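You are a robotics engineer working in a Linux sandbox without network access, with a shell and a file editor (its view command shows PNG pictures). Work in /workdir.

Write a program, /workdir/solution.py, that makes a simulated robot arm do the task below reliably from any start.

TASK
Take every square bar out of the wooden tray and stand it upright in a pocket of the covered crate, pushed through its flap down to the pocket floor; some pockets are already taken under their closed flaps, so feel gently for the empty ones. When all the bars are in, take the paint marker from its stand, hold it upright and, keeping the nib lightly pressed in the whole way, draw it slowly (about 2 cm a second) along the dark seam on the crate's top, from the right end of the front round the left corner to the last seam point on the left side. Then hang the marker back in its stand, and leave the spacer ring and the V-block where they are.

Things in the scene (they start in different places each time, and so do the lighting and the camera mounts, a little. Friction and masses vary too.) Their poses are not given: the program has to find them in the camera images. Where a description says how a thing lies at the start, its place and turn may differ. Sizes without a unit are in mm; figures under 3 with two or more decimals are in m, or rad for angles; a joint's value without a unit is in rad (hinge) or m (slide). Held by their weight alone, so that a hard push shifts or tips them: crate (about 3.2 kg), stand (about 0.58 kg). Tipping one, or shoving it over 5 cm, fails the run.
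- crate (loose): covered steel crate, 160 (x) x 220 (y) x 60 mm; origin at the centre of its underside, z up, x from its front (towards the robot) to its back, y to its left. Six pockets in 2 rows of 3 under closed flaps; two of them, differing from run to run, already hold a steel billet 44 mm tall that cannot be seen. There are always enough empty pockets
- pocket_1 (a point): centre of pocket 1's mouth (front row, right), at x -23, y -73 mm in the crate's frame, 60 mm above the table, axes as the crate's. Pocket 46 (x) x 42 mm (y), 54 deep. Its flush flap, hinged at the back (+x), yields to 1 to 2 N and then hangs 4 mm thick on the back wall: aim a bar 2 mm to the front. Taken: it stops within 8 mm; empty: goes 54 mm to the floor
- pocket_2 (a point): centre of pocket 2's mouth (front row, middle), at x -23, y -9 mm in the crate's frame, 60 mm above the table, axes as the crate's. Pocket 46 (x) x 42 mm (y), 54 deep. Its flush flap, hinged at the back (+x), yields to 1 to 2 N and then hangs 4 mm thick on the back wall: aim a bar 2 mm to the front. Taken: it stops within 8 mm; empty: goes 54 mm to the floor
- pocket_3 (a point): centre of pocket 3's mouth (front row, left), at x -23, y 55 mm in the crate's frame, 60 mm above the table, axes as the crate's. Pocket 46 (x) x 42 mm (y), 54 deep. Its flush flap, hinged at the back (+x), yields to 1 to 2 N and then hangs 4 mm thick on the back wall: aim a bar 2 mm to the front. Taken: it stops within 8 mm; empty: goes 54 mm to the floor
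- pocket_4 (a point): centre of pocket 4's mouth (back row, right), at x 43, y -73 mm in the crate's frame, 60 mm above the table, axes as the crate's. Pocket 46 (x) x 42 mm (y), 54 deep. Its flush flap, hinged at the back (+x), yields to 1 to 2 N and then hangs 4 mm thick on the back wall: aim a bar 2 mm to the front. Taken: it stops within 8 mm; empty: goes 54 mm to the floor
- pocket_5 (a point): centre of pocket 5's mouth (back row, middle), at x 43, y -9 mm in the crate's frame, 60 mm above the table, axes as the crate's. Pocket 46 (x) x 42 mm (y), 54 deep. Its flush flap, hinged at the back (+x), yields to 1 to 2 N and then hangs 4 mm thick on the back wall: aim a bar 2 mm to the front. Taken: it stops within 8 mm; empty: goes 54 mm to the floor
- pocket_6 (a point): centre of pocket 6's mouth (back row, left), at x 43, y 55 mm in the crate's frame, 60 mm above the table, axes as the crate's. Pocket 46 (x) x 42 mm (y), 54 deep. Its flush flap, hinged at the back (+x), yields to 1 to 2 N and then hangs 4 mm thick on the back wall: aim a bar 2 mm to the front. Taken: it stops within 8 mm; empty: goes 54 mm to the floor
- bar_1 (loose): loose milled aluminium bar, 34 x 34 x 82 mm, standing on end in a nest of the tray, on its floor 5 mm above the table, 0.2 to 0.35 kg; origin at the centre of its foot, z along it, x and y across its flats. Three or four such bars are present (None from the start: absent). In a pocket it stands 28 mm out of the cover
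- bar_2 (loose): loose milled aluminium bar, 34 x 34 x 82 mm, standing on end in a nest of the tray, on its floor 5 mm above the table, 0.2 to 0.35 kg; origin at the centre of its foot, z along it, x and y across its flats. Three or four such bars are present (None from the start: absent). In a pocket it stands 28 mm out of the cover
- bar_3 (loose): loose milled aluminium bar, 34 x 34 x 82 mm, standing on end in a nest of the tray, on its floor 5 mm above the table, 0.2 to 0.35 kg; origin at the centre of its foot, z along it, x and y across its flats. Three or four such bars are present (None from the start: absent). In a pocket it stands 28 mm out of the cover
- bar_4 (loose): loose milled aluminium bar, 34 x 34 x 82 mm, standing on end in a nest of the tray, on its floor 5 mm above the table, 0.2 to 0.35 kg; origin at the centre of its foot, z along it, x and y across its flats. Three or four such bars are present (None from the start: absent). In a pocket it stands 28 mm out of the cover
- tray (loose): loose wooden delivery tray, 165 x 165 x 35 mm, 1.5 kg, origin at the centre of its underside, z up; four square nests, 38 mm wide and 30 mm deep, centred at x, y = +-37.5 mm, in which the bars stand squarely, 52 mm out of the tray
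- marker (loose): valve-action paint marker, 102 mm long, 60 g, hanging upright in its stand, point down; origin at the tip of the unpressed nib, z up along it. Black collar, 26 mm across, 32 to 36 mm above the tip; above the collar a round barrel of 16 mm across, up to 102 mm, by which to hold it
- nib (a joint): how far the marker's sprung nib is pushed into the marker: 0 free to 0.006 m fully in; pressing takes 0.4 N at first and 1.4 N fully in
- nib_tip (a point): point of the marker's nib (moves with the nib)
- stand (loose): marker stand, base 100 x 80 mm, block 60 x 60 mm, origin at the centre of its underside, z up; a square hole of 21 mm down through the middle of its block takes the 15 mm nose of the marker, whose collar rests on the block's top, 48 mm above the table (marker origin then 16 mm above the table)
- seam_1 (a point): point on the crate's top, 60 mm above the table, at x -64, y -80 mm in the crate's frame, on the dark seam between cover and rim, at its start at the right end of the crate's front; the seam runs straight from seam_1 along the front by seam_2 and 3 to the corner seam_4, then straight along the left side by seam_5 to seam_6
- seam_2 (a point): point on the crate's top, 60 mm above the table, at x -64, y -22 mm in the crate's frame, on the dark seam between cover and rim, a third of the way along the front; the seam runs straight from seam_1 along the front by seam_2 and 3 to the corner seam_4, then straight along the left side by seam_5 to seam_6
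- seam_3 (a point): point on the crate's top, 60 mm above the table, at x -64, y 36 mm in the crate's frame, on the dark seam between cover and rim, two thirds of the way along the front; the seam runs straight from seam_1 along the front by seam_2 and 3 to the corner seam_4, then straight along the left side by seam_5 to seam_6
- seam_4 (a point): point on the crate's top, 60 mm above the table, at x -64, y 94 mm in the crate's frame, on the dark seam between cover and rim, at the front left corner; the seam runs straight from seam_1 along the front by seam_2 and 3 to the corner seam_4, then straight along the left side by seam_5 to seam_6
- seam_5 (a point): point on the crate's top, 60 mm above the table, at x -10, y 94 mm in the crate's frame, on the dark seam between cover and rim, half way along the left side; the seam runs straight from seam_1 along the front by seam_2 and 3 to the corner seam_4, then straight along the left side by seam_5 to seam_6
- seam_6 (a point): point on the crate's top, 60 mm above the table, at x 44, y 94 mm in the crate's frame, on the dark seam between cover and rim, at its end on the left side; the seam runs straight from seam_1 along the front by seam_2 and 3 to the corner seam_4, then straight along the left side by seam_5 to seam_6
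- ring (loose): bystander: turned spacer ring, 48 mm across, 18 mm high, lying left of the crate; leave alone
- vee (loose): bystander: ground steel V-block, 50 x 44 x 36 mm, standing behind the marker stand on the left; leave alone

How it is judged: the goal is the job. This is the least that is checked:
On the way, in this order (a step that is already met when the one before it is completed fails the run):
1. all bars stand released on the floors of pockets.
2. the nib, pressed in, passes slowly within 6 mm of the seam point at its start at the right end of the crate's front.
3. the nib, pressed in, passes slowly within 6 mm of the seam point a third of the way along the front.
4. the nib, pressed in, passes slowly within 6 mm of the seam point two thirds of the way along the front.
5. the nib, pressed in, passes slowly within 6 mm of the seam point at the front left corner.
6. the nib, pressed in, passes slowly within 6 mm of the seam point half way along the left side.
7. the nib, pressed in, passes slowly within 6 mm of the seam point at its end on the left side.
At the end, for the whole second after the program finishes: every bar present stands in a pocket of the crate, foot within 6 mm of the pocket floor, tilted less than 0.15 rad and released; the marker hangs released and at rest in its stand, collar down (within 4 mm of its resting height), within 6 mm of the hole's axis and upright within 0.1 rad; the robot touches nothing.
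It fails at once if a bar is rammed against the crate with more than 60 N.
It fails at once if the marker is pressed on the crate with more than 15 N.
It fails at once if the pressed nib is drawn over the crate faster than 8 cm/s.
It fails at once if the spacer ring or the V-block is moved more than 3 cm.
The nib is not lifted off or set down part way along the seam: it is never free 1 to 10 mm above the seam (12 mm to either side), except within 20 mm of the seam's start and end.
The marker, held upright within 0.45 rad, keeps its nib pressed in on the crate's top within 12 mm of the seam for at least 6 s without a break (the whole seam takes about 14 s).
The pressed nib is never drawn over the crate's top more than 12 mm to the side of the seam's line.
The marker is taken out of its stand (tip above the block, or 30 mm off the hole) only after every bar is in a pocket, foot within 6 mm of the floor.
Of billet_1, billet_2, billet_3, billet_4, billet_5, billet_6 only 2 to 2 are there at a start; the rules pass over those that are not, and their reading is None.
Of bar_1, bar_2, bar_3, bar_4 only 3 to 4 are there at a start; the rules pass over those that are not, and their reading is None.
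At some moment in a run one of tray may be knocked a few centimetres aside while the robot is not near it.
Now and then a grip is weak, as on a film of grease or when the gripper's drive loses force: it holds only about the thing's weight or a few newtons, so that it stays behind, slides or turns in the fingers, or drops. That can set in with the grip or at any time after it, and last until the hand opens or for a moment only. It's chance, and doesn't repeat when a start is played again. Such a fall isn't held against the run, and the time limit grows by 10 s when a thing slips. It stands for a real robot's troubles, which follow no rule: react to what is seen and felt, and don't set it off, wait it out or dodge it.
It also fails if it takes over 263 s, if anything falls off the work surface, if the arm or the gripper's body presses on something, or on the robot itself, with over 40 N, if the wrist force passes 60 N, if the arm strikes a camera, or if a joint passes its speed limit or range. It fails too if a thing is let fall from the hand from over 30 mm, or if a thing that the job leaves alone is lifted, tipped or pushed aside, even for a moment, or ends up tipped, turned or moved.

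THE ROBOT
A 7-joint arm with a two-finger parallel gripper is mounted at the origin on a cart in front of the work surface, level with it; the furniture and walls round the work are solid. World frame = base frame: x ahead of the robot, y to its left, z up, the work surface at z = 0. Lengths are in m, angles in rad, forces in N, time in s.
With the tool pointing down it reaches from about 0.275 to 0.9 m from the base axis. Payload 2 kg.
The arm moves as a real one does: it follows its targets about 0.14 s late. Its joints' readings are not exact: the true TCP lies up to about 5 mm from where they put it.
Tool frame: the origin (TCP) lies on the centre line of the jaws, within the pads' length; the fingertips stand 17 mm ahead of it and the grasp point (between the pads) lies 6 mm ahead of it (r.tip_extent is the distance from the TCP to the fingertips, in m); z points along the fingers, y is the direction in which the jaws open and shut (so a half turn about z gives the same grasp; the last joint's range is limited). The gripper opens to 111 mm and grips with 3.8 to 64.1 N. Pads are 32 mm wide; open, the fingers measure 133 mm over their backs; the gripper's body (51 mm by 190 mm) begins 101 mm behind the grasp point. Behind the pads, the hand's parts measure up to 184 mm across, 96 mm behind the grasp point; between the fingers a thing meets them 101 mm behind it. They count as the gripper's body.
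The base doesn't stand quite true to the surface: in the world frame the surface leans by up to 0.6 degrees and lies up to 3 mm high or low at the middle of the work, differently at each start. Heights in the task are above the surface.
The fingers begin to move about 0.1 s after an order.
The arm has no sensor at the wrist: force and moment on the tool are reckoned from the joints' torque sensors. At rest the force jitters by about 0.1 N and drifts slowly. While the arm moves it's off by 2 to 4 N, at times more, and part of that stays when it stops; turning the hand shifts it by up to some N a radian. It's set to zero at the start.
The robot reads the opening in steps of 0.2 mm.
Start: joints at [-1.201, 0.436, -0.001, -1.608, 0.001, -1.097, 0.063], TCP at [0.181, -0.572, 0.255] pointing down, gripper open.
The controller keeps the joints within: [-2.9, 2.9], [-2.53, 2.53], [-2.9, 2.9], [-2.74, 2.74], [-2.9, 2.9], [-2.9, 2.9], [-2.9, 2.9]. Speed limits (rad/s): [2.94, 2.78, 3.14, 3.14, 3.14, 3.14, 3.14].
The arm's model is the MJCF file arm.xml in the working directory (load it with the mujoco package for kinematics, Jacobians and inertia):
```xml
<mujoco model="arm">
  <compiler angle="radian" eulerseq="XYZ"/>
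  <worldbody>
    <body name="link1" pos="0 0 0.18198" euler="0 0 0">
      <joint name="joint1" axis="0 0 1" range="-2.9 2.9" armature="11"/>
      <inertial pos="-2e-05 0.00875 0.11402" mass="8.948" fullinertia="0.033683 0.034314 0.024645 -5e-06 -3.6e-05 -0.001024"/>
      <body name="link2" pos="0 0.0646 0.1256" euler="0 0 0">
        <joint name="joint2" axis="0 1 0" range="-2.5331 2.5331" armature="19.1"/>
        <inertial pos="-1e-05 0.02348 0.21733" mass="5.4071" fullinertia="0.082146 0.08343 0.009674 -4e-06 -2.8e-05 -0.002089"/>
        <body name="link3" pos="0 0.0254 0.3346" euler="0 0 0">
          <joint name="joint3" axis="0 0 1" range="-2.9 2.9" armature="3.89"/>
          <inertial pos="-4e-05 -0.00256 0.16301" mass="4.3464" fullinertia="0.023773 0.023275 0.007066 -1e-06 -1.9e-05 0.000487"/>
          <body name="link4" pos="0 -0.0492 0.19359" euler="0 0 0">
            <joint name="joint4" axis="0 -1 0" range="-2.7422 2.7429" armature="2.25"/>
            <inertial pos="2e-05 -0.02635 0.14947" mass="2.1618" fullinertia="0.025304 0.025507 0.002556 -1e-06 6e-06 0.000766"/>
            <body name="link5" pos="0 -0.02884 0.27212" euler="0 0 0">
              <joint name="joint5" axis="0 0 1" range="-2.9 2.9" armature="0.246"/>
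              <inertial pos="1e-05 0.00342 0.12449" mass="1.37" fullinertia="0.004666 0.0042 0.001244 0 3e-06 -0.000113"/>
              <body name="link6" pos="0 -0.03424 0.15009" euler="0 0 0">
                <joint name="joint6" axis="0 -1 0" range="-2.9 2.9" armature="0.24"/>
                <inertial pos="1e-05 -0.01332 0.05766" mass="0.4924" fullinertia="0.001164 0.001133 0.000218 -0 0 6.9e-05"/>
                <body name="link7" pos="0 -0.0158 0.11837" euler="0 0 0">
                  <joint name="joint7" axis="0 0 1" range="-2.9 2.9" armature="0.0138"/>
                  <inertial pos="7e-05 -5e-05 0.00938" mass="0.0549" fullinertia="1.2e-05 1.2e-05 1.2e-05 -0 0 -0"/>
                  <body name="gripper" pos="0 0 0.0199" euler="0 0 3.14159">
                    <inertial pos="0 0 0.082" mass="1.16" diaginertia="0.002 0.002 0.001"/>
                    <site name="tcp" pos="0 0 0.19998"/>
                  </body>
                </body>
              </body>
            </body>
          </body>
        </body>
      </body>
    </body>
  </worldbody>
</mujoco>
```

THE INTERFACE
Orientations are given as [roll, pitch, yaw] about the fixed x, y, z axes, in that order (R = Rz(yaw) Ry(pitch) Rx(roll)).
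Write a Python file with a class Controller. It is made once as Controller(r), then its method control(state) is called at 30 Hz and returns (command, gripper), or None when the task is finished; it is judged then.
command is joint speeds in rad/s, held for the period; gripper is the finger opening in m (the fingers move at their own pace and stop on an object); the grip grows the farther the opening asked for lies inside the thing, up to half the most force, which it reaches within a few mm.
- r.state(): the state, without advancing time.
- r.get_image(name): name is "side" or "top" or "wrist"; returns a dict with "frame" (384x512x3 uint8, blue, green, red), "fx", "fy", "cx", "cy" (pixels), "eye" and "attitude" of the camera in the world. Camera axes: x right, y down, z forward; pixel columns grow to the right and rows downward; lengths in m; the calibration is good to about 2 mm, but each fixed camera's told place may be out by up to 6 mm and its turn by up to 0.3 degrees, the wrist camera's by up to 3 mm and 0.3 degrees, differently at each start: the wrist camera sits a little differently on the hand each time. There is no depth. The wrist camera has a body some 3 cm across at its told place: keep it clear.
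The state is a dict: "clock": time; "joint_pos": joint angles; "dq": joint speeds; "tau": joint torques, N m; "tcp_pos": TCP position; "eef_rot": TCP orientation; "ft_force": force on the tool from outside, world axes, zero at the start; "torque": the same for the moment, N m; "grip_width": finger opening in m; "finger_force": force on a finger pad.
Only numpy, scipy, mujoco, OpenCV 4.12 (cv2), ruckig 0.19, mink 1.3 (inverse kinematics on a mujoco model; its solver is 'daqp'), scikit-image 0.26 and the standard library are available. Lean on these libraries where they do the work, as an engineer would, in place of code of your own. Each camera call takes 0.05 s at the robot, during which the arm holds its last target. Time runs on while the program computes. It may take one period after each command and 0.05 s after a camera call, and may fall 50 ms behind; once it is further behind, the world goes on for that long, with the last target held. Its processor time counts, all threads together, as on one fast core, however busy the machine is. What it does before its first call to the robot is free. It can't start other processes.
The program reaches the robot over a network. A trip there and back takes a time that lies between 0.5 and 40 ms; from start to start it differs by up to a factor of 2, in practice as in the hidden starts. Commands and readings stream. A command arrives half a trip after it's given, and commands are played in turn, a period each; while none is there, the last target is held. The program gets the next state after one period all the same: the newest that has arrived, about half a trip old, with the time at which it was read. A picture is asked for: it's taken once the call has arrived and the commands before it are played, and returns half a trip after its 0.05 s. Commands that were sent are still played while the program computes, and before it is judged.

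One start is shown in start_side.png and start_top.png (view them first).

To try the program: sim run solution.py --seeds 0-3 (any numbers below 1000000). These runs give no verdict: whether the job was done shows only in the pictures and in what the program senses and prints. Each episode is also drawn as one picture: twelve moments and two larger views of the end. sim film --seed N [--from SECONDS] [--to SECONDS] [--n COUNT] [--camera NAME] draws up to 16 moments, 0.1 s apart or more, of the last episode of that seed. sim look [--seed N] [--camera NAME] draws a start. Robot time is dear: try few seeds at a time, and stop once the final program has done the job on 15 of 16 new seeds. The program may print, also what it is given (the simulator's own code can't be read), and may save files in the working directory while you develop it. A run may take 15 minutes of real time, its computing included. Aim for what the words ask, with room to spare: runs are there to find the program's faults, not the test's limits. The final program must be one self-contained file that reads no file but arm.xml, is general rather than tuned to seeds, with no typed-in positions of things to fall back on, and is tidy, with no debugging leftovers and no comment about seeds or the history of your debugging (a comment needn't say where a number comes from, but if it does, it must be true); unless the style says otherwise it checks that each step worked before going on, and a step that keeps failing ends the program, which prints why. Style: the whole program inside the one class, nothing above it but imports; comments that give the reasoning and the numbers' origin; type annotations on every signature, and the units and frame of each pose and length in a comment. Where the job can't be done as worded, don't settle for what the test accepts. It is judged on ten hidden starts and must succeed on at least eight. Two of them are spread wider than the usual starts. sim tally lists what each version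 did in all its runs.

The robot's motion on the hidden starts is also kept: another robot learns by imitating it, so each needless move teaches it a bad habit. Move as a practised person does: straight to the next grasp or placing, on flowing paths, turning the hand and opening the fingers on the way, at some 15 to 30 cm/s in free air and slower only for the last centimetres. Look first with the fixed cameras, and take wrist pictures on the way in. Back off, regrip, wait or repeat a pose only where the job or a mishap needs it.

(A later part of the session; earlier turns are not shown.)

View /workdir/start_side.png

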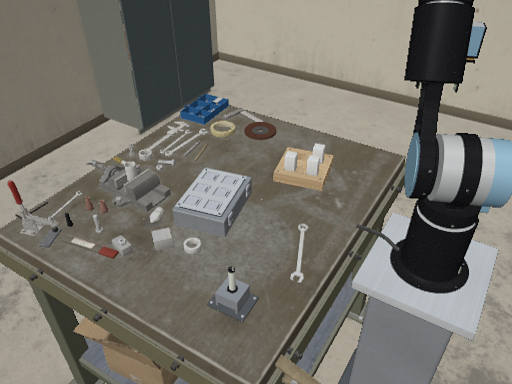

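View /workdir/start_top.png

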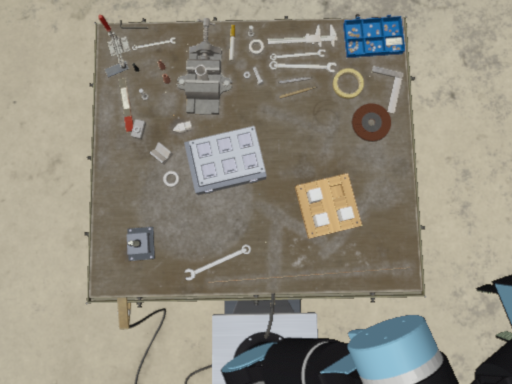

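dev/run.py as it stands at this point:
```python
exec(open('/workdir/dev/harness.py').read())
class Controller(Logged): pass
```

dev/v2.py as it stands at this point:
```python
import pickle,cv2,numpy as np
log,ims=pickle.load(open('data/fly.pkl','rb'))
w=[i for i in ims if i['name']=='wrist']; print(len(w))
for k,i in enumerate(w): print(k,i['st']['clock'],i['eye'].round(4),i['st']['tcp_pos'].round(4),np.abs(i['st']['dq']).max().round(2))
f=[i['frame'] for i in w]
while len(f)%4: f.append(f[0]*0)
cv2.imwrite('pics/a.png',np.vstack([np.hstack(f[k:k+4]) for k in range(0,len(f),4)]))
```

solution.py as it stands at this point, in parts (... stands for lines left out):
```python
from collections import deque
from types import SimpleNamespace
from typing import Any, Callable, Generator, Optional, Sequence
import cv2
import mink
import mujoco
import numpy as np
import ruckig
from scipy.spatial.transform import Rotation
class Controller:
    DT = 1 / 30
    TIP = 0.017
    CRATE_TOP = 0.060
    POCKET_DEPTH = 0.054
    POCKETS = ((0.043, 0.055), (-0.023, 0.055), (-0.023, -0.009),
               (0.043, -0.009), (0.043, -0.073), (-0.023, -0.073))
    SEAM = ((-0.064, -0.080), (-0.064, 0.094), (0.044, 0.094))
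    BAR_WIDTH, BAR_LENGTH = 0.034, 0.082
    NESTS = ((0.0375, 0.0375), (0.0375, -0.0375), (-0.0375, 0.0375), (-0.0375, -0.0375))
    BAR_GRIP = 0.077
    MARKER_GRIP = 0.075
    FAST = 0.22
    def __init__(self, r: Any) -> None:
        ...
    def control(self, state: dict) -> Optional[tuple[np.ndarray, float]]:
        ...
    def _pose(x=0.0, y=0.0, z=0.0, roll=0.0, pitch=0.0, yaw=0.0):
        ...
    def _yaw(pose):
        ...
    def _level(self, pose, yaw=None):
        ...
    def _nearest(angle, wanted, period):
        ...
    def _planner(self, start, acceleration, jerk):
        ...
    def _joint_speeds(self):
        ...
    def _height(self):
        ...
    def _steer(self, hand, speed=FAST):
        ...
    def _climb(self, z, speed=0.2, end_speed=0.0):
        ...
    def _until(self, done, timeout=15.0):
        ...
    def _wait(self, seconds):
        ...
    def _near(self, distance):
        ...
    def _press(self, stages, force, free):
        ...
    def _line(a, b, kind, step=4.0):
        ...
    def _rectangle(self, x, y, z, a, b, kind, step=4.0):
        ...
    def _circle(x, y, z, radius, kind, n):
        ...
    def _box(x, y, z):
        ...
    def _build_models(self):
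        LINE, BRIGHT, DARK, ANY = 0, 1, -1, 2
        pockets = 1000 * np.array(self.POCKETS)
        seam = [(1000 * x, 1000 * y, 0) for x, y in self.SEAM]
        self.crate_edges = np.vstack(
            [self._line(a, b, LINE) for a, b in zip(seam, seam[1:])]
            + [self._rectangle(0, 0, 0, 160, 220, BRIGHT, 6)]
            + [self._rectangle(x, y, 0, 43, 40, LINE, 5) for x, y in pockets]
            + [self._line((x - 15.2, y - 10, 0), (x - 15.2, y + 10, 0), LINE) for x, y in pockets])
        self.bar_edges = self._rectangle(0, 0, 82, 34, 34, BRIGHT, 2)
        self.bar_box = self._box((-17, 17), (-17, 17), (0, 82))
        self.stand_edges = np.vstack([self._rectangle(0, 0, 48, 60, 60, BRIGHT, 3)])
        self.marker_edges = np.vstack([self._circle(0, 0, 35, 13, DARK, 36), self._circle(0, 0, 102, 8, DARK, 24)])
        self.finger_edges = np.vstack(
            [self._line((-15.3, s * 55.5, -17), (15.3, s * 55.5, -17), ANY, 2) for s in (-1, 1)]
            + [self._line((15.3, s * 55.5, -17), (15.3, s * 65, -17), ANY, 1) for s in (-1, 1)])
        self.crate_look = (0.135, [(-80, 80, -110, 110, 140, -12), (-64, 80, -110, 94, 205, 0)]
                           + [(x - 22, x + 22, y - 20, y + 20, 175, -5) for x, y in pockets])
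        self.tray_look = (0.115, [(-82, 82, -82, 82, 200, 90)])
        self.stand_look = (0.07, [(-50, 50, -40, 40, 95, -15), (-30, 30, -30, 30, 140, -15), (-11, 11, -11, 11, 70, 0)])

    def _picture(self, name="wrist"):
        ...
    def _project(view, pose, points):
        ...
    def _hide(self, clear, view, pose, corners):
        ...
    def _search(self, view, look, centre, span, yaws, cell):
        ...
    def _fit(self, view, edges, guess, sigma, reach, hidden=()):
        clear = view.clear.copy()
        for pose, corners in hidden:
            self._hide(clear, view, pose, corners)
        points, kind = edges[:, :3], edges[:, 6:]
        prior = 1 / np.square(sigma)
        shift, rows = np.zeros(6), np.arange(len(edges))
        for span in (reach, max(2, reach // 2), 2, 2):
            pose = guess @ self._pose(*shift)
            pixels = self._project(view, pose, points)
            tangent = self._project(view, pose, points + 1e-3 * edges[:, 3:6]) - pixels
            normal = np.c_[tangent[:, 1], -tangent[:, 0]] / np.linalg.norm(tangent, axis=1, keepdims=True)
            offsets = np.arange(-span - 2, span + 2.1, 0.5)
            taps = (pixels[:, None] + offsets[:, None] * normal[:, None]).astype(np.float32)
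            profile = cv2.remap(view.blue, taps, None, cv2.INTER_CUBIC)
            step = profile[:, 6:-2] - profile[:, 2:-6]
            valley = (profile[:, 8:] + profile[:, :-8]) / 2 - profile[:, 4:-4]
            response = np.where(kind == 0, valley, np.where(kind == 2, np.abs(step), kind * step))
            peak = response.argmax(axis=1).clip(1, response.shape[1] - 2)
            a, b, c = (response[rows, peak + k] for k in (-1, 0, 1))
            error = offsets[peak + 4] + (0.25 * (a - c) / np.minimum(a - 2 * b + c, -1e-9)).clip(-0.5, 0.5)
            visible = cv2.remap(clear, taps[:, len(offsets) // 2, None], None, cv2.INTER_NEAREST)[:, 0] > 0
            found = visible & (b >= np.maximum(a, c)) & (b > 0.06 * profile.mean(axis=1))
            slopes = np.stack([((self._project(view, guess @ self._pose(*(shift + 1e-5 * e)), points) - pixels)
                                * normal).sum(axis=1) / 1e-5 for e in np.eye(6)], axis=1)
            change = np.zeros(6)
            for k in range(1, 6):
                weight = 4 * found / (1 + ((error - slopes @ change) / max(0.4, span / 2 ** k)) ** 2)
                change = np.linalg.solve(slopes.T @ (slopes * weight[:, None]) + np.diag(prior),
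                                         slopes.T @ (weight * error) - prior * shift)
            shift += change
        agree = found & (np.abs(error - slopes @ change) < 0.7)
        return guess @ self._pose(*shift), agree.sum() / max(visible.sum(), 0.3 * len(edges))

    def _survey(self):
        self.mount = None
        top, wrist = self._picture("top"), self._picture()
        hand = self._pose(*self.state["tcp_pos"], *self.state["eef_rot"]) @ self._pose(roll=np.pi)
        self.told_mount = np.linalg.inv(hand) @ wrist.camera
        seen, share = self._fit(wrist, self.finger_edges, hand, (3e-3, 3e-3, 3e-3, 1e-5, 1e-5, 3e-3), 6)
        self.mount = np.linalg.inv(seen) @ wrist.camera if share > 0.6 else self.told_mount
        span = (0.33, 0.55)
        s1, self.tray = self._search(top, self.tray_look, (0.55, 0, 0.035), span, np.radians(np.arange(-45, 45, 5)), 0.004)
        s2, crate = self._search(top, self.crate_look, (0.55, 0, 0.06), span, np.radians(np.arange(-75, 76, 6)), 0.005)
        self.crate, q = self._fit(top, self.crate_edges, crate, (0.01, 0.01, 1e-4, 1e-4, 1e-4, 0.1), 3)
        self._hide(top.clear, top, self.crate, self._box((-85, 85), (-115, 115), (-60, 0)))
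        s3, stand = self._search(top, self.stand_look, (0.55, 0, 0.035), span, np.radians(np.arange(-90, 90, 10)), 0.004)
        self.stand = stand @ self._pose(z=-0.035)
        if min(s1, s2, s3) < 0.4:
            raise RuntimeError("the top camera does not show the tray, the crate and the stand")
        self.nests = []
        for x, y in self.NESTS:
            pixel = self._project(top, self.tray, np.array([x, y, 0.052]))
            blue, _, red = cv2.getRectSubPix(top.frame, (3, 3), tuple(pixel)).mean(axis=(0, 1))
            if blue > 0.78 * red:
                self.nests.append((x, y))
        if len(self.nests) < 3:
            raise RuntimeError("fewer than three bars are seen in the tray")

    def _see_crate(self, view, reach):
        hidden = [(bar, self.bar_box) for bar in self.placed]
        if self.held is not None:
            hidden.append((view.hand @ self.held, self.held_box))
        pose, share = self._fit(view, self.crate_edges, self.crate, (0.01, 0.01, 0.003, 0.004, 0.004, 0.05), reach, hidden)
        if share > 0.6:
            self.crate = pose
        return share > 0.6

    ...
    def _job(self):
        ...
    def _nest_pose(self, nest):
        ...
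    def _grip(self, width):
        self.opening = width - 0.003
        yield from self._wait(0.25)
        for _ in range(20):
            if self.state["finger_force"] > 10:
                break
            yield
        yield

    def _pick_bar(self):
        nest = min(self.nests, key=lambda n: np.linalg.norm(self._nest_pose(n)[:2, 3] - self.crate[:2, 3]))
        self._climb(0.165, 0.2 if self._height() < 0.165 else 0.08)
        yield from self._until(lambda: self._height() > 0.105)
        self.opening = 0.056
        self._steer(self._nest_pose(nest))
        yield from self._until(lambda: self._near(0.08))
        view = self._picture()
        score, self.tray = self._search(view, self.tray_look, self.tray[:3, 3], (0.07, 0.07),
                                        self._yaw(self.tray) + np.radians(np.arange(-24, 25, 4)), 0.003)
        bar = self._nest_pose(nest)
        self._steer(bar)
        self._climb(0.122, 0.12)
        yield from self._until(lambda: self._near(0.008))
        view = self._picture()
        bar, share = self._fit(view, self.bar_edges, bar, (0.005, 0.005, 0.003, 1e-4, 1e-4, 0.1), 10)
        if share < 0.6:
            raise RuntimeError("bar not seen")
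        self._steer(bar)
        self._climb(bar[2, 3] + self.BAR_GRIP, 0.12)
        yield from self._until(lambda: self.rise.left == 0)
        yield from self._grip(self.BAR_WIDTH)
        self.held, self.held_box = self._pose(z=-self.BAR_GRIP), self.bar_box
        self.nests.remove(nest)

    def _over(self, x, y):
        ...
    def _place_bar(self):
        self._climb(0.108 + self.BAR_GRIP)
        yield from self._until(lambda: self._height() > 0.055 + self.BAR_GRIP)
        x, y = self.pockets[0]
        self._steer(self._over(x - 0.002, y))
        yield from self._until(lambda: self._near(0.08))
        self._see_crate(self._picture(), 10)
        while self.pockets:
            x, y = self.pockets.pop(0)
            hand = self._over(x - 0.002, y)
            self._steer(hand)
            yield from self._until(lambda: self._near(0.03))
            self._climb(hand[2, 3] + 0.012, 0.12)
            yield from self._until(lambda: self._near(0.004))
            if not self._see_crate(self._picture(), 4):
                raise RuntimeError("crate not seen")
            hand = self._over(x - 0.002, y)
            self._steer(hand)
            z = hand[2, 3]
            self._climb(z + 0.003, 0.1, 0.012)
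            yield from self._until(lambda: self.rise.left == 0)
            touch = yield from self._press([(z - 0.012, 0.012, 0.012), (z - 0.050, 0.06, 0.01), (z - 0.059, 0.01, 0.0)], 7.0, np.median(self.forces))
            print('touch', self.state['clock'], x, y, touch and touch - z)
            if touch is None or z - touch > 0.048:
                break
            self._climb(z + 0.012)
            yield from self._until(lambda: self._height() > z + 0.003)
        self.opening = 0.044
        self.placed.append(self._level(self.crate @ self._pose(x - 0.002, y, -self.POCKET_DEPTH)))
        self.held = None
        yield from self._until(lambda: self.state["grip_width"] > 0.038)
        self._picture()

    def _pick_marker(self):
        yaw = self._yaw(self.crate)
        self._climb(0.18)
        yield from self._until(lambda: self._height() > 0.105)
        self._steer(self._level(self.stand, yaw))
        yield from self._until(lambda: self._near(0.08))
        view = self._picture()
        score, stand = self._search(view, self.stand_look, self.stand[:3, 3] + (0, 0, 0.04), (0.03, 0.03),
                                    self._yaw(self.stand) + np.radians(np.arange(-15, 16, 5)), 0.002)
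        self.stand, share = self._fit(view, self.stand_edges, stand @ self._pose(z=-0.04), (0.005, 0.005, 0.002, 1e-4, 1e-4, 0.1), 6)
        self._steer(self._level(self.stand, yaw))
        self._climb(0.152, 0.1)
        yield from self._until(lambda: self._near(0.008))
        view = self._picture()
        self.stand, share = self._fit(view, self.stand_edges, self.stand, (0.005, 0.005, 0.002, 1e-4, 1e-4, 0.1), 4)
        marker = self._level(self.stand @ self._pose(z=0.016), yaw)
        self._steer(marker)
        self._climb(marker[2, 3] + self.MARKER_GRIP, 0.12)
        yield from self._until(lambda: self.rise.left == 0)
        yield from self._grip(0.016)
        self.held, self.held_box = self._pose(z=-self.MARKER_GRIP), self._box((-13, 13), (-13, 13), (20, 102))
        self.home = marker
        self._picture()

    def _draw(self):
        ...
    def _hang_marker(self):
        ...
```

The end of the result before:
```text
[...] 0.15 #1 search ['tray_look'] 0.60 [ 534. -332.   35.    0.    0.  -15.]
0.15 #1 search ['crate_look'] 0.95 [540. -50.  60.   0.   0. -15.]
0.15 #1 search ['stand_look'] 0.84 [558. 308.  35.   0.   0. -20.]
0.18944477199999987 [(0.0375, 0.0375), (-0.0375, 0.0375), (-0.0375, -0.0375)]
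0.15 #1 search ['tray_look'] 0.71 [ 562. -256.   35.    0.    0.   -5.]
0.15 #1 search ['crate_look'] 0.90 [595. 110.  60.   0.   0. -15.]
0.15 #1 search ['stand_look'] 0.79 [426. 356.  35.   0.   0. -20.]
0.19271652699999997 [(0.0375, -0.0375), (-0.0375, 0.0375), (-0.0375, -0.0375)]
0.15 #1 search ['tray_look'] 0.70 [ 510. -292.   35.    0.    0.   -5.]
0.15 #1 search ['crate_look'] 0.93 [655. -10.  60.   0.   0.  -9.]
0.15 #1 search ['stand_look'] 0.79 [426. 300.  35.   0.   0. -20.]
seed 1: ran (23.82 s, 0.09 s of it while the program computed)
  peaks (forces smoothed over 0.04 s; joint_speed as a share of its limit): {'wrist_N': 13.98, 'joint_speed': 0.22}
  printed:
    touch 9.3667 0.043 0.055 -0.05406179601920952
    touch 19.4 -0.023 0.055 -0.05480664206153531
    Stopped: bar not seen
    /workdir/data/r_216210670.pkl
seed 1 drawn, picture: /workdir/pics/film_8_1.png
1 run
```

```bash
cd /workdir; cat > dev/ins.py <<'E'
import pickle,cv2,numpy as np,sys,glob,os
np.set_printoptions(precision=1,suppress=True,linewidth=200)
f=sys.argv[1]
f=sorted(glob.glob('data/r_*'),key=os.path.getmtime)[-1] if f=='-' else glob.glob('data/r_*%s*'%f)[0]
log,ims,txt,fits=pickle.load(open(f,'rb'))
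c=sys.argv[2]
if c=='txt': print('\n'.join(txt))
if c=='log':
    for l in [l for l in log if float(sys.argv[3])<=l['clock']<=float(sys.argv[4])][::int(sys.argv[5]) if len(sys.argv)>5 else 1]:
        print('%.2f'%l['clock'],l['cmd'][[0,1,4]]*1e3,l['tcp_pos']*1e3,l['ft_force'],'%.1f/%.1f %.1f'%(l['op']*1e3,l['grip_width']*1e3,l['finger_force']))
if c in('im','zoom'):
    ks=[int(a) for a in sys.argv[3:]] or range(len(ims));o=[];z=1 if c=='im' else 3
    for k in ks:
        a=cv2.resize(ims[k]['frame'],None,fx=z,fy=z,interpolation=cv2.INTER_CUBIC)
        for j,p in fits:
            if j==k:
                for q in p: cv2.circle(a,tuple(((q+.5)*z).astype(int)),0 if z==1 else 1,(0,0,255),-1)
        a=a[:300] if z==1 and ims[k]['name']=='wrist' else a[40:340] if z==1 else a[300:900,450:1100]
        a=a.copy();cv2.putText(a,'%d %.1f'%(k,ims[k]['st']['clock']),(5,20),0,.6,(0,255,255),2);o.append(a)
    n=4 if z==1 else 3
    while len(o)%n:o.append(o[0]*0)
    cv2.imwrite('pics/a.png',np.vstack([np.hstack(o[k:k+n]) for k in range(0,len(o),n)]))
E
python dev/ins.py - txt; python dev/ins.py - im; python dev/ins.py - log 2.5 10.2 2
```

View /workdir/pics/a.png

```text
0.00 #1 fit ['finger_edges'] [ 181.8 -570.4  256.1    0.     0.   -72.4] q=0.85 d=[-0.9  1.6  1.   0.   0.   0.1] hand 
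0.00 #1 search ['tray_look'] 0.75 [ 430. -260.   35.    0.    0.   40.]
0.00 #1 search ['crate_look'] 0.93 [650.  70.  60.   0.   0.  15.]
0.00 #1 fit ['crate_edges'] [651.2  70.9  60.    0.    0.   12.8] q=0.89 d=[ 1.4  0.6 -0.   0.   0.  -2.2] hand 
0.00 #1 search ['stand_look'] 0.85 [386. 372.  35.   0.   0.  10.]
2.09 #2 search ['tray_look'] 0.71 [ 439. -272.   35.    0.    0.   40.]
2.55 #3 fit ['bar_edges'] [ 489.7 -276.7    5.2   -0.     0.    39.7] q=1.00 d=[-1.7  1.3  0.2 -0.   0.  -0.3] hand [   1.8   -4.8 -141.8    0.2    0.1    0.4]
5.87 #4 fit ['crate_edges'] [658.7  62.9  60.3   0.3   0.1  12.1] q=1.00 d=[ 5.6 -9.5  0.3  0.3  0.1 -0.7] hand [   8.8   -5.3 -127.9    0.3    0.4   -5.1]
6.45 #5 fit ['crate_edges'] [658.1  63.3  59.3   0.3   0.   12.2] q=1.00 d=[-0.5  0.5 -1.   0.  -0.1  0. ] hand [ -40.6  -57.3 -114.8    0.3    0.2   -0.5]
9.37 #5 press ([(np.float64(0.12458001035371442), 0.012, 0.012), (np.float64(0.08658001035371442), 0.06, 0.01), (np.float64(0.07758001035371442), 0.01, 0.0)], 7.0, np.float64(-1.9923708043782367)) -> 0.0825182143345049
12.09 #7 search ['tray_look'] 0.63 [ 439. -269.   35.    0.    0.   40.]
12.51 #8 fit ['bar_edges'] [ 383.9 -268.1    6.    -0.     0.    39.9] q=1.00 d=[-4.1 -1.4  1.  -0.   0.  -0.1] hand [ -11.8    1.5 -147.3    0.5    0.2    0.7]
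15.79 #9 fit ['crate_edges'] [658.8  62.3  60.6   0.4   0.3  12.1] q=0.98 d=[ 0.5 -1.2  1.3  0.1  0.2 -0. ] hand [  78.6   -6.1 -127.     0.4    0.5   -4.7]
16.24 #10 fit ['crate_edges'] [658.2  62.9  59.8   0.4   0.3  12.1] q=0.99 d=[-0.4  0.8 -0.8 -0.1  0.  -0. ] hand [  26.2  -51.9 -126.5    0.4    0.6   -0.6]
19.40 #10 press ([(np.float64(0.12530352426430041), 0.012, 0.012), (np.float64(0.08730352426430042), 0.06, 0.01), (np.float64(0.07830352426430043), 0.01, 0.0)], 7.0, np.float64(-1.923922267405318)) -> 0.08249688220276512
22.05 #12 search ['tray_look'] 0.64 [ 445. -269.   35.    0.    0.   44.]
22.47 #13 fit ['bar_edges'] [ 441.  -318.     5.1   -0.     0.    40.1] q=0.46 d=[ 0.6  5.   0.1 -0.   0.  -3.9] hand [  -6.8    4.  -147.7    0.4    0.1   -0.9]
2.52 [ 491.6 -276.4  129.1] [ 481.1 -274.6  151.4] [-0.4  6.6  0.6] 56.0/56.0 0.0
2.63 [ 491.4 -276.6  122.4] [ 490.  -274.5  135.4] [ 0.7  6.2 -0.6] 56.0/56.0 0.0
2.70 [ 490.2 -276.7  114.7] [ 490.6 -275.2  128.3] [-0.7  6.1 -0.8] 56.0/56.0 0.0
2.77 [ 489.7 -276.7  106.7] [ 491.4 -276.4  123.4] [-0.2  5.9 -0. ] 56.0/56.0 0.0
2.83 [ 489.7 -276.7   98.7] [ 491.5 -277.4  118.3] [-0.3  6.3  0.2] 56.0/56.0 0.0
2.90 [ 489.7 -276.7   90.8] [ 490.8 -277.6  111.8] [-1.   5.9  0.4] 56.0/56.0 0.0
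2.97 [ 489.7 -276.7   84.5] [ 490.4 -277.6  104.2] [-1.1  5.7  0.8] 56.0/56.0 0.0
3.03 [ 489.7 -276.7   82.3] [ 490.  -277.5   95.9] [0.3 5.8 0.6] 56.0/56.0 0.0
3.10 [ 489.7 -276.7   82.2] [ 489.6 -277.3   88.3] [-0.6  5.9 -0.1] 56.0/56.0 0.0
3.17 [ 489.7 -276.7   82.2] [ 488.9 -277.    83.2] [ 0.   6.  -0.6] 31.0/56.0 0.0
3.23 [ 489.7 -276.7   82.2] [ 488.8 -276.9   81.4] [ 0.2  5.9 -0.2] 31.0/56.0 0.0
3.30 [ 489.7 -276.7   82.2] [ 489.3 -277.2   81.5] [-0.3  5.8  0.2] 31.0/46.2 0.0
3.37 [ 489.7 -276.7   82.2] [ 489.6 -277.3   81.9] [-0.2  6.   0.5] 31.0/35.0 0.0
3.43 [ 489.7 -276.7   82.3] [ 489.7 -277.4   82.2] [-0.2  6.  -2. ] 31.0/33.9 32.0
3.50 [ 489.7 -276.7   84.2] [ 489.8 -277.4   82.4] [-0.1  6.2 -2.3] 31.0/33.9 32.0
3.57 [ 489.7 -276.7   90.9] [ 490.  -277.3   82.6] [ 0.   6.  -2.9] 31.0/33.9 32.1
3.63 [ 489.7 -276.7  102.3] [ 489.7 -277.    83.4] [ 0.4  5.9 -3.8] 31.0/33.9 32.1
3.70 [ 489.7 -276.7  115.6] [ 488.4 -276.3   87.2] [-0.3  6.1 -5.5] 31.0/33.9 32.0
3.77 [ 489.7 -276.7  128.9] [ 488.1 -276.1   95.7] [-0.6  7.5 -6. ] 31.0/33.9 32.0
3.83 [ 489.7 -276.7  142.2] [ 488.8 -276.4  108.1] [-0.4  6.6 -5. ] 31.0/33.9 32.0
3.90 [ 490.1 -275.7  155.6] [ 489.6 -276.8  122.1] [-0.4  5.7 -2.5] 31.0/33.9 32.1
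3.97 [ 491.8 -272.1  168.6] [ 490.1 -276.9  136.2] [-0.1  5.5 -2.9] 31.0/33.9 32.0
4.03 [ 495.2 -264.6  178.8] [ 490.6 -276.3  150. ] [-1.   5.8 -3.3] 31.0/33.9 32.1
4.10 [ 500.3 -253.5  184. ] [ 491.6 -274.1  163.1] [-0.5  5.3 -4. ] 31.0/33.9 32.0
4.17 [ 506.3 -240.6  185. ] [ 494.3 -269.1  174.6] [-0.8  4.5 -2.1] 31.0/33.9 32.0
4.23 [ 512.4 -227.3  185. ] [ 498.8 -260.7  182.7] [-0.3  3.7 -2.2] 31.0/33.9 32.0
4.30 [ 518.6 -214.   185. ] [ 504.4 -249.1  186.6] [-0.6  4.9 -1.6] 31.0/33.9 32.0
4.37 [ 524.7 -200.6  185. ] [ 510.1 -235.8  187.5] [-1.   5.2 -2.9] 31.0/33.9 32.0
4.43 [ 530.9 -187.3  185. ] [ 516.  -222.   187.6] [-0.6  4.5 -3.7] 31.0/33.9 32.0
4.50 [ 537. -174.  185.] [ 522.1 -208.3  187.7] [ 0.6  4.  -2.6] 31.0/33.9 32.0
4.57 [ 543.2 -160.7  185. ] [ 528.3 -194.8  187.8] [ 0.6  5.2 -3.2] 31.0/33.9 32.0
4.63 [ 549.3 -147.4  185. ] [ 534.5 -181.4  187.9] [-0.   4.5 -2.2] 31.0/33.9 32.0
4.70 [ 555.5 -134.1  185. ] [ 540.6 -168.   187.8] [-0.2  4.9 -2.9] 31.0/33.9 32.0
4.77 [ 561.6 -120.7  185. ] [ 546.8 -154.7  187.8] [ 0.1  5.5 -2. ] 31.0/33.9 32.0
4.83 [ 567.7 -107.4  185. ] [ 552.9 -141.4  187.8] [ 0.6  5.1 -1.6] 31.0/33.9 32.0
4.90 [573.9 -94.1 185. ] [ 559.1 -128.   187.8] [ 0.1  4.8 -1.9] 31.0/33.9 32.0
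4.97 [580.  -80.8 185. ] [ 565.2 -114.7  187.9] [ 0.5  3.6 -3. ] 31.0/33.9 32.0
5.03 [586.2 -67.5 185. ] [ 571.4 -101.4  187.9] [ 0.6  4.6 -1.9] 31.0/33.9 32.0
5.10 [592.3 -54.2 185. ] [577.5 -88.  187.9] [ 0.9  5.4 -2.1] 31.0/33.9 32.0
5.17 [598.5 -40.8 185. ] [583.6 -74.7 187.9] [ 0.5  5.6 -1.5] 31.0/33.9 32.0
5.23 [604.6 -27.5 185. ] [589.8 -61.4 187.9] [ 0.8  6.3 -2.2] 31.0/33.9 32.0
5.30 [610.8 -14.2 185. ] [595.9 -48.  187.9] [ 0.1  4.8 -2.2] 31.0/33.9 32.0
5.37 [616.9  -0.9 185. ] [602.1 -34.8 188. ] [ 0.3  4.7 -1.9] 31.0/33.9 32.0
5.43 [623.1  12.4 185. ] [608.3 -21.4 188. ] [ 0.   3.6 -2.4] 31.0/33.9 32.0
5.50 [629.2  25.8 185. ] [614.4  -8.  188. ] [ 0.3  4.1 -2.6] 31.0/33.9 32.0
5.57 [635.3  39.1 185. ] [620.5   5.3 188. ] [ 1.2  4.7 -2.4] 31.0/33.9 32.0
5.63 [641.5  52.4 185. ] [626.7  18.6 188. ] [-0.2  4.2 -2.3] 31.0/33.9 32.0
5.70 [647.6  65.7 185. ] [632.8  31.9 188.1] [ 0.   4.1 -2.3] 31.0/33.9 32.0
5.77 [653.8  79.  185. ] [638.9  45.3 188.1] [ 0.6  3.8 -2.1] 31.0/33.9 32.0
5.83 [659.9  92.3 185. ] [645.1  58.6 188.1] [ 0.8  4.3 -2.7] 31.0/33.9 32.0
5.95 [665.8 105.4 185. ] [655.7  81.6 188. ] [ 0.5  6.5 -2.5] 31.0/33.9 32.0
6.02 [670.2 116.6 185. ] [659.8  91.3 187.4] [ 0.1  4.7 -3.4] 31.0/33.9 32.0
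6.08 [673.9 124.4 185. ] [663.5 100.4 187.6] [ 0.9  3.8 -2.1] 31.0/33.9 32.0
6.15 [677.6 128.2 184.4] [668.2 110.5 187.9] [ 0.3  4.8 -2.8] 31.0/33.9 32.0
6.22 [681.4 128.6 180.4] [672.6 119.8 188. ] [-0.1  5.5 -2.2] 31.0/33.9 32.0
6.28 [684.9 127.1 173. ] [676.4 126.3 187.1] [-0.7  6.1 -2.6] 31.0/33.9 32.0
6.35 [686.9 125.6 165. ] [680.1 129.  184.1] [-0.6  5.7 -1.9] 31.0/33.9 32.0
6.42 [687.2 125.3 157.1] [683.3 128.8 178.2] [-0.   5.7 -1.4] 31.0/33.9 32.0
6.53 [687.  125.5 150.9] [687.1 125.7 163.7] [ 2.4  4.6 -3.4] 31.0/33.9 32.1
6.60 [686.6 125.7 145.4] [687.1 124.5 157.2] [ 2.1  4.7 -3.1] 31.0/33.9 32.0
6.67 [686.6 125.7 141.1] [687.1 124.2 152.5] [ 1.7  5.2 -1.8] 31.0/33.9 32.0
6.73 [686.6 125.7 139.6] [687.3 124.3 148.3] [ 1.4  4.8 -2.1] 31.0/33.9 32.1
6.80 [686.6 125.7 138.8] [687.2 124.4 144.4] [ 1.8  4.9 -2.5] 31.0/33.9 32.0
6.87 [686.6 125.7 138. ] [686.9 124.5 141.5] [ 1.7  5.4 -2.6] 31.0/33.9 32.1
6.93 [686.6 125.7 137.2] [686.9 124.9 139.8] [ 1.9  5.3 -2.5] 31.0/33.9 32.0
7.00 [686.6 125.7 136.4] [687.1 125.2 139. ] [ 2.3  5.2 -2. ] 31.0/33.9 32.0
7.07 [686.6 125.7 135.6] [687.3 125.5 138.4] [ 2.2  4.7 -2. ] 31.0/33.9 32.0
7.13 [686.6 125.7 134.8] [687.4 125.7 137.8] [ 1.8  4.8 -1.8] 31.0/33.9 32.0
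7.20 [686.6 125.7 134. ] [687.3 125.7 137. ] [ 1.7  4.5 -2.1] 31.0/33.9 32.0
7.27 [686.6 125.7 133.2] [687.2 125.7 136. ] [ 1.6  4.5 -2. ] 31.0/33.9 32.0
7.33 [686.6 125.7 132.4] [687.1 125.7 135. ] [ 1.3  4.6 -1.8] 31.0/33.9 32.0
7.40 [686.6 125.7 131.6] [687.1 125.7 134.1] [ 1.3  4.3 -1. ] 31.0/33.9 32.1
7.47 [686.6 125.7 130.8] [687.  125.7 133.3] [ 0.7  4.4 -0.9] 31.0/33.9 32.1
7.53 [686.6 125.7 130. ] [687.1 125.7 132.4] [ 0.6  4.5 -0.8] 31.0/33.9 32.1
7.60 [686.6 125.7 129.2] [687.1 125.7 131.6] [ 0.7  4.6 -0.6] 31.0/33.9 32.0
7.67 [686.6 125.7 128.4] [687.  125.7 130.8] [ 0.8  4.3 -0.7] 31.0/33.9 32.0
7.73 [686.6 125.7 127.6] [687.  125.7 130. ] [ 0.9  4.5 -0.5] 31.0/33.9 32.0
7.80 [686.6 125.7 126.8] [686.9 125.6 129.2] [ 0.8  4.4 -0.2] 31.0/33.9 32.0
7.87 [686.6 125.7 126. ] [686.9 125.7 128.3] [ 0.8  4.3 -0.5] 31.0/33.9 32.0
7.93 [686.6 125.7 125.2] [686.9 125.7 127.4] [ 0.8  4.1 -0.7] 31.0/33.9 32.1
8.00 [686.6 125.7 124.4] [686.9 125.6 126.6] [ 1.2  4.  -0.5] 31.0/33.9 32.0
8.07 [686.6 125.7 123. ] [687.  125.7 125.9] [ 0.9  4.1 -0.5] 31.0/33.9 32.0
8.13 [686.6 125.7 119.4] [687.  125.7 125. ] [ 1.1  4.2 -0.3] 31.0/33.9 32.0
8.20 [686.6 125.7 115.4] [687.1 125.8 123.9] [ 1.1  4.4 -0.1] 31.0/33.9 32.1
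8.27 [686.6 125.7 111.4] [687.4 125.8 121.6] [ 0.4  4.4 -0.5] 31.0/33.9 32.0
8.33 [686.6 125.7 107.4] [687.4 125.8 118. ] [ 1.1  3.9 -0.7] 31.0/33.9 32.1
8.40 [686.6 125.7 103.4] [687.2 125.7 113.8] [ 0.6  4.3 -1.1] 31.0/33.9 32.0
8.47 [686.6 125.7  99.4] [686.9 125.7 109.3] [ 0.1  4.4 -1.5] 31.0/33.9 32.0
8.53 [686.6 125.7  95.4] [686.9 125.7 105.1] [ 0.1  4.5 -1.6] 31.0/33.9 32.1
8.60 [686.6 125.7  91.4] [686.9 125.7 101.2] [ 0.2  4.7 -1.6] 31.0/33.9 32.0
8.67 [686.6 125.7  87.9] [687.  125.6  97.3] [ 0.1  4.4 -1.6] 31.0/33.9 32.0
8.73 [686.6 125.7  86.6] [687.1 125.7  93.5] [ 0.5  4.5 -2. ] 31.0/33.9 32.0
8.80 [686.6 125.7  85.9] [687.  125.7  89.9] [ 0.4  5.  -2.2] 31.0/33.9 32.1
8.87 [686.6 125.7  85.3] [686.7 125.7  87.4] [-0.   4.7 -1.7] 31.0/33.9 32.1
8.93 [686.6 125.7  84.6] [686.7 125.5  86.1] [-0.1  4.6 -1.9] 31.0/33.9 32.1
9.00 [686.6 125.7  83.9] [687.  125.6  85.7] [ 0.   4.7 -1.7] 31.0/33.9 32.1
9.07 [686.6 125.7  83.3] [687.3 125.7  85.5] [ 0.2  4.6 -1.7] 31.0/33.9 32.1
9.13 [686.6 125.7  82.6] [687.4 125.7  85.2] [ 0.1  4.3 -1.5] 31.0/33.9 32.0
9.20 [686.6 125.7  81.9] [687.3 125.7  84.4] [ 0.3  4.4 -1.3] 31.0/33.9 32.0
9.27 [686.6 125.7  81.3] [687.3 125.7  83.6] [ 0.2  4.6 -1.7] 31.0/33.9 32.0
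9.33 [686.6 125.7  80.6] [687.2 125.8  82.7] [ 0.2  4.9 -1.5] 31.0/33.9 32.1
9.40 [686.6 125.7  80.5] [687.2 125.7  82.3] [-0.9  4.2  4. ] 44.0/33.9 32.1
9.47 [686.6 125.7  82. ] [687.4 125.8  81.9] [-0.5  3.9  4.6] 44.0/33.9 32.0
9.53 [686.6 125.7  82.5] [687.7 125.9  81.6] [0.7 4.7 0.9] 44.0/40.7 0.0
9.66 [686.6 125.7  83.1] [687.4 125.8  81.6] [0.7 4.7 1.2] 44.0/43.7 0.0
9.72 [686.6 125.7  87.3] [687.  125.7  81.6] [0.9 4.9 1.1] 44.0/43.9 0.0
9.79 [686.6 125.7  96.7] [686.5 125.7  81.9] [0.6 4.8 0.6] 44.0/43.9 0.0
9.86 [686.6 125.7 109.5] [685.5 125.3  84.1] [ 0.4  4.5 -1. ] 44.0/44.1 0.0
9.93 [686.3 125.4 122.8] [684.9 125.3  90.5] [-0.1  4.6 -1.6] 56.0/44.1 0.0
9.99 [684.8 123.3 136.1] [685.4 125.4 101.7] [ 0.2  4.1 -2.2] 56.0/44.1 0.0
10.06 [680.6 117.8 149.1] [686.3 125.6 115.8] [ 1.9  4.8 -0.3] 56.0/51.7 0.0
10.12 [673.6 108.7 159.2] [686.  125.1 130.2] [1.9 5.  0.6] 56.0/54.9 0.0
10.19 [665.   97.5 164.1] [683.4 121.9 143.6] [3.2 5.9 0.7] 56.0/55.8 0.0
```

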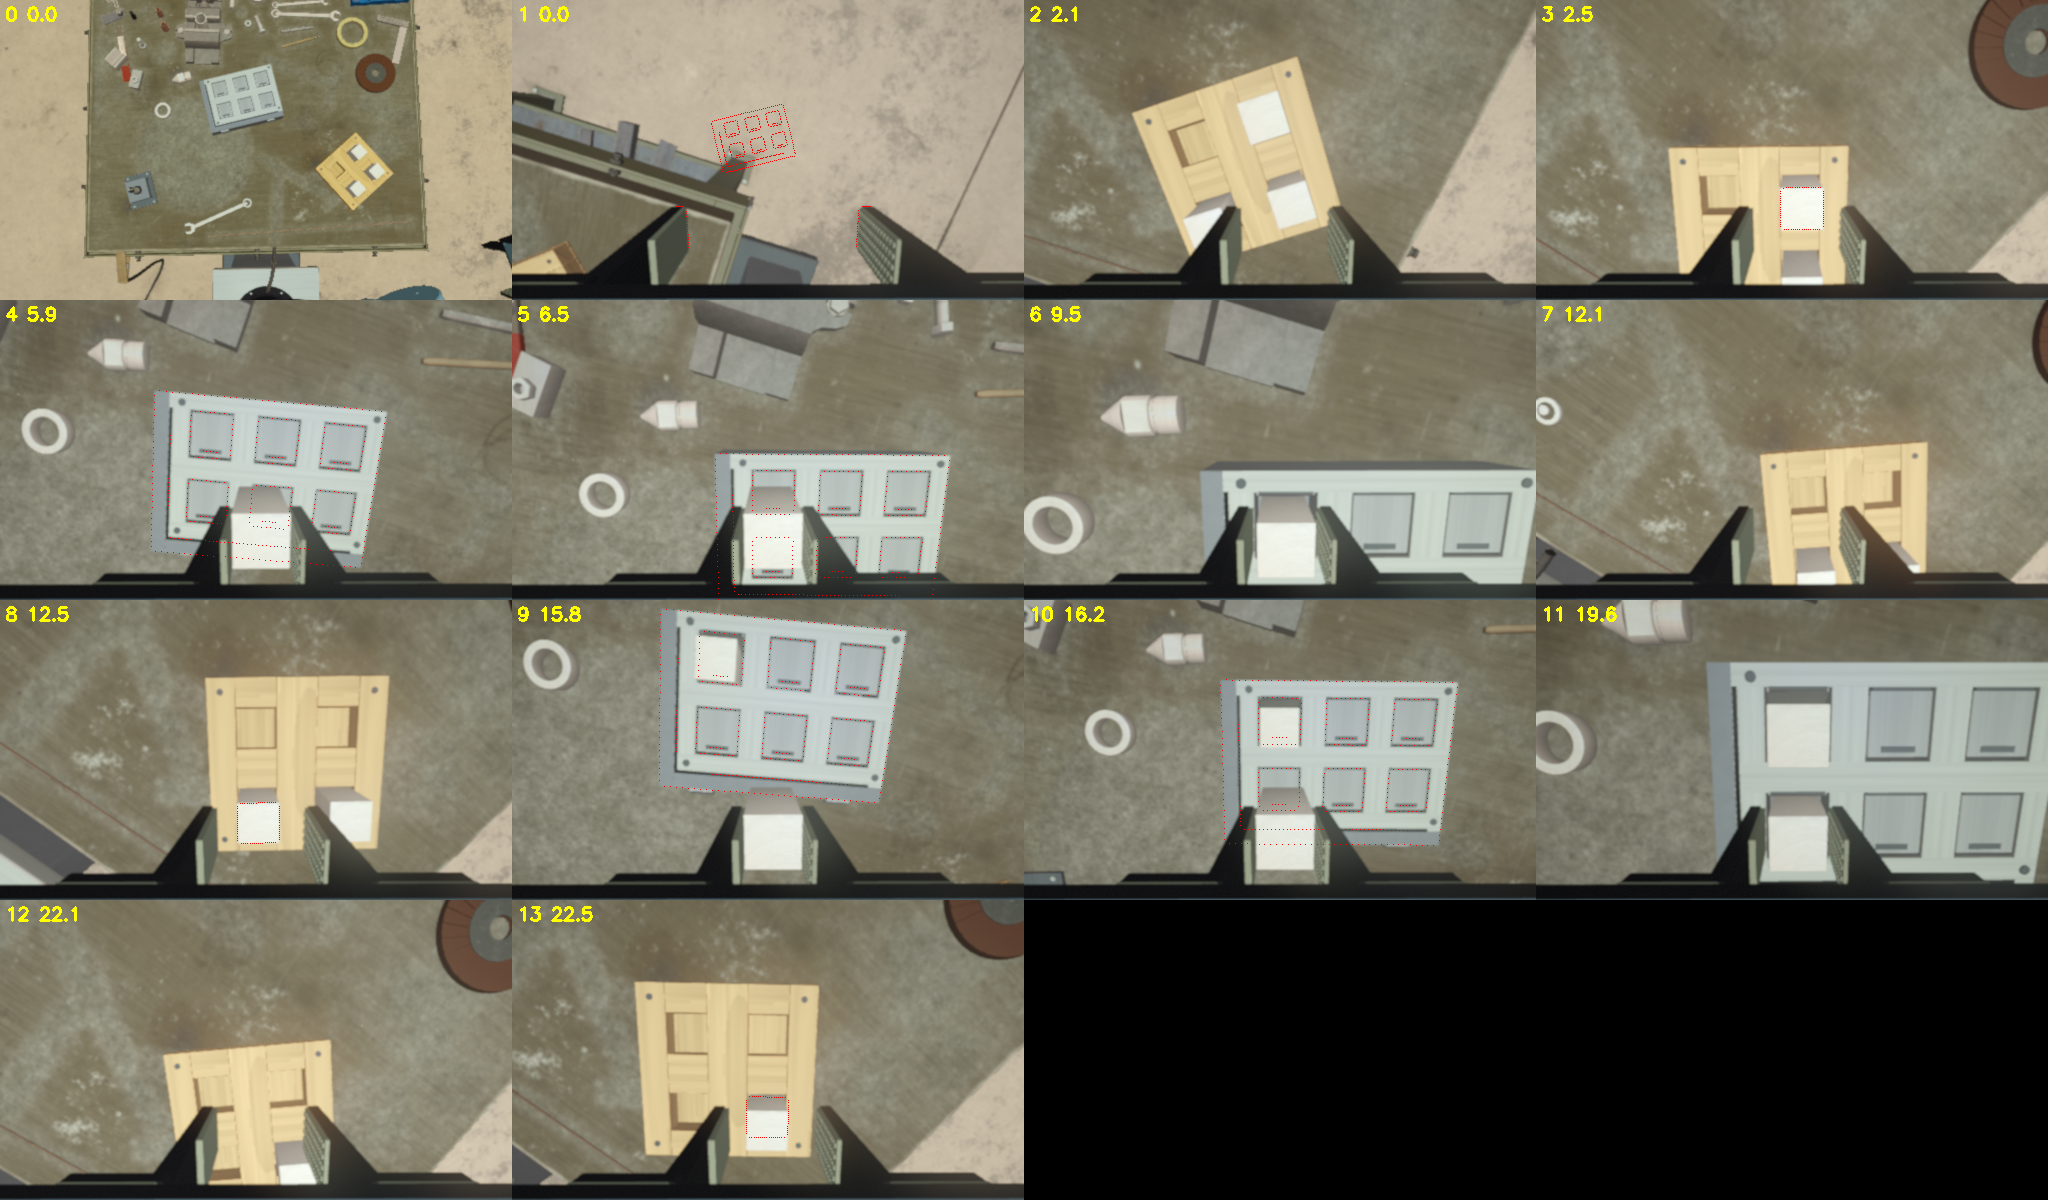

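```bash
cd /workdir; python - <<'E'
s=open('solution.py').read()
a=s.index("        for span in (reach, max(2");b=s.index("    def _survey")
s=s[:a]+'''        for stage, span in enumerate((reach, 3, 2, 2)):
            pose = guess @ self._pose(*shift)
            pixels = self._project(view, pose, points)
            tangent = self._project(view, pose, points + 1e-3 * edges[:, 3:6]) - pixels
            normal = np.c_[tangent[:, 1], -tangent[:, 0]] / np.linalg.norm(tangent, axis=1, keepdims=True)
            offsets = np.arange(-span - 2, span + 2.1, 0.5)
            taps = (pixels[:, None] + offsets[:, None] * normal[:, None]).astype(np.float32)
            profile = cv2.remap(view.blue, taps, None, cv2.INTER_CUBIC)
            step = profile[:, 6:-2] - profile[:, 2:-6]
            valley = (profile[:, 8:] + profile[:, :-8]) / 2 - profile[:, 4:-4]
            response = np.where(kind == 0, valley, np.where(kind == 2, np.abs(step), kind * step))
            visible = cv2.remap(clear, taps[:, len(offsets) // 2, None], None, cv2.INTER_NEAREST)[:, 0] > 0
            slopes = np.stack([((self._project(view, guess @ self._pose(*(shift + 1e-5 * e)), points) - pixels)
                                * normal).sum(axis=1) / 1e-5 for e in np.eye(6)], axis=1)
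            if stage == 0:
                axes = np.argsort(sigma[:3])[1:]
                grid = np.mgrid[-span:span + 1, -span:span + 1].reshape(2, -1) / np.abs(slopes[:, axes]).max(axis=0)[:, None]
                column = np.round(2 * (slopes[:, axes] @ grid + span)).astype(int).clip(0, 4 * span)
                votes = (np.sqrt(response.clip(0)) * visible[:, None])[rows[:, None], column].sum(axis=0)
                shift[axes] = grid[:, votes.argmax()]
                continue
            peak = response.argmax(axis=1).clip(1, response.shape[1] - 2)
            a, b, c = (response[rows, peak + k] for k in (-1, 0, 1))
            error = offsets[peak + 4] + (0.25 * (a - c) / np.minimum(a - 2 * b + c, -1e-9)).clip(-0.5, 0.5)
            found = visible & (b >= np.maximum(a, c)) & (b > 0.06 * profile.mean(axis=1))
            change = np.zeros(6)
            for scale in (span / 2, span / 4, 0.4, 0.4):
                weight = 4 * found / (1 + ((error - slopes @ change) / scale) ** 2)
                change = np.linalg.solve(slopes.T @ (slopes * weight[:, None]) + np.diag(prior),
                                         slopes.T @ (weight * error) - prior * shift)
            shift += change
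        agree = found & (np.abs(error - slopes @ change) < 0.7)
        return guess @ self._pose(*shift), agree.sum() / max(visible.sum(), 0.3 * len(edges))

'''+s[b:]
s=s.replace("""        score, self.tray = self._search(view, self.tray_look, self.tray[:3, 3], (0.07, 0.07),
                                        self._yaw(self.tray) + np.radians(np.arange(-24, 25, 4)), 0.003)
""","""        score, tray = self._search(view, self.tray_look, self.tray[:3, 3], (0.07, 0.07),
                                        self._yaw(self.tray) + np.radians(np.arange(-24, 25, 4)), 0.003)
        if np.abs(tray - self.tray)[:2, 3].max() > 0.008:
            self.tray = tray
""")
s=s.replace("1e-4, 1e-4, 0.1), 10)\n        if share < 0.6:","1e-4, 1e-4, 0.1), 18)\n        if share < 0.6:")
s=s.replace("""        self._steer(bar)
        self._climb(bar[2, 3] + self.BAR_GRIP""","""        self.tray = self._level(bar, self._nearest(self._yaw(bar), self._yaw(self.tray), np.pi / 2)) @ self._pose(-nest[0], -nest[1], 0.030)
        self._steer(bar)
        self._climb(bar[2, 3] + self.BAR_GRIP""")
s=s.replace("width - 0.003","width - 0.0015")
s=s.replace("""        self.bar_box =""","""        self.held_bar_edges = np.vstack([self.bar_edges, self._line((17, -17, 0), (17, 17, 0), ANY, 2)]
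                                        + [self._line((17, s * 17, 0), (17, s * 17, 55), ANY, 5) for s in (-1, 1)])
        self.bar_box =""")
s=s.replace("""    def _see_crate(self, view, reach):
""","""    def _see_held(self, view):
        bare = SimpleNamespace(**{**vars(view), "clear": np.ones_like(view.clear)})
        edges = self.held_bar_edges if self.held_box is self.bar_box else self.marker_edges
        pose, share = self._fit(bare, edges, view.hand @ self.held, (0.004, 0.001, 0.006, 1e-4, 0.05, 1e-4), 10)

    def _see_crate(self, view, reach):
        self._see_held(view)
""")
s=s.replace("""        self.home = marker
        self._picture()""","""        self.home = marker
        self._see_held(self._picture())""")
s=s.replace("""        self._picture()
        self._climb(z + 0.035""","""        view = self._picture()
        self._see_held(view)
        self._fit(view, self.stand_edges, self.stand, (0.005, 0.005, 0.002, 1e-4, 1e-4, 0.1), 4, [(view.hand @ self.held, self.held_box)])
        self._climb(z + 0.035""")
s=s.replace("""        yield from self._until(lambda: self._near(0.08))
        self._see_crate(self._picture(), 10)""","""        yield from self._until(lambda: self._near(0.11))
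        self._see_crate(self._picture(), 16)""")
s=s.replace("""        marker = self._level(self.stand @ self._pose(z=0.016), yaw)
""","""        marker = self._level(self.stand @ self._pose(z=0.016), yaw)
        self._fit(view, self.marker_edges, marker, (0.003, 0.003, 0.001, 0.02, 0.02, 1e-4), 4)
""")
open('solution.py','w').write(s)
E
sim run dev/run.py --seeds 1-2
```

```text
seed 1: ran (62.89 s, 0.3 s of it while the program computed)
  peaks (forces smoothed over 0.04 s; joint_speed as a share of its limit): {'wrist_N': 14.44, 'joint_speed': 0.22}
  printed:
    touch 9.5167 0.043 0.055 -0.05504402495262979
    touch 19.7167 -0.023 0.055 -0.05491602418621405
    touch 27.7417 -0.023 -0.009 -0.003985647024610933
    touch 31.6917 0.043 -0.009 -0.05557632479333553
    nib 40.5833 -0.005956343600253156
    hang 60.5167 9.425239611046687e-06
    /workdir/data/r_216373104.pkl
seed 2: ran (59.53 s, 0.17 s of it while the program computed)
  peaks (forces smoothed over 0.04 s; joint_speed as a share of its limit): {'wrist_N': 22.81, 'joint_speed': 0.15}
  printed:
    touch 7.45 0.043 0.055 -0.0032764207733626816
    touch 11.0667 -0.023 0.055 -0.05191830235995683
    touch 19.4917 -0.023 -0.009 -0.052813661914443144
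    touch 26.0417 0.043 -0.009 -0.0036233745153516073
    touch 29.6667 0.043 -0.073 -0.052022219354481994
    nib 37.8583 -0.005837107878392908
    hang 57.2833 -0.00046372589441250056
    /workdir/data/r_216385269.pkl
seed 1 drawn, picture: /workdir/pics/film_10_1.png
seed 2 drawn, picture: /workdir/pics/film_10_2.png
2 run
```

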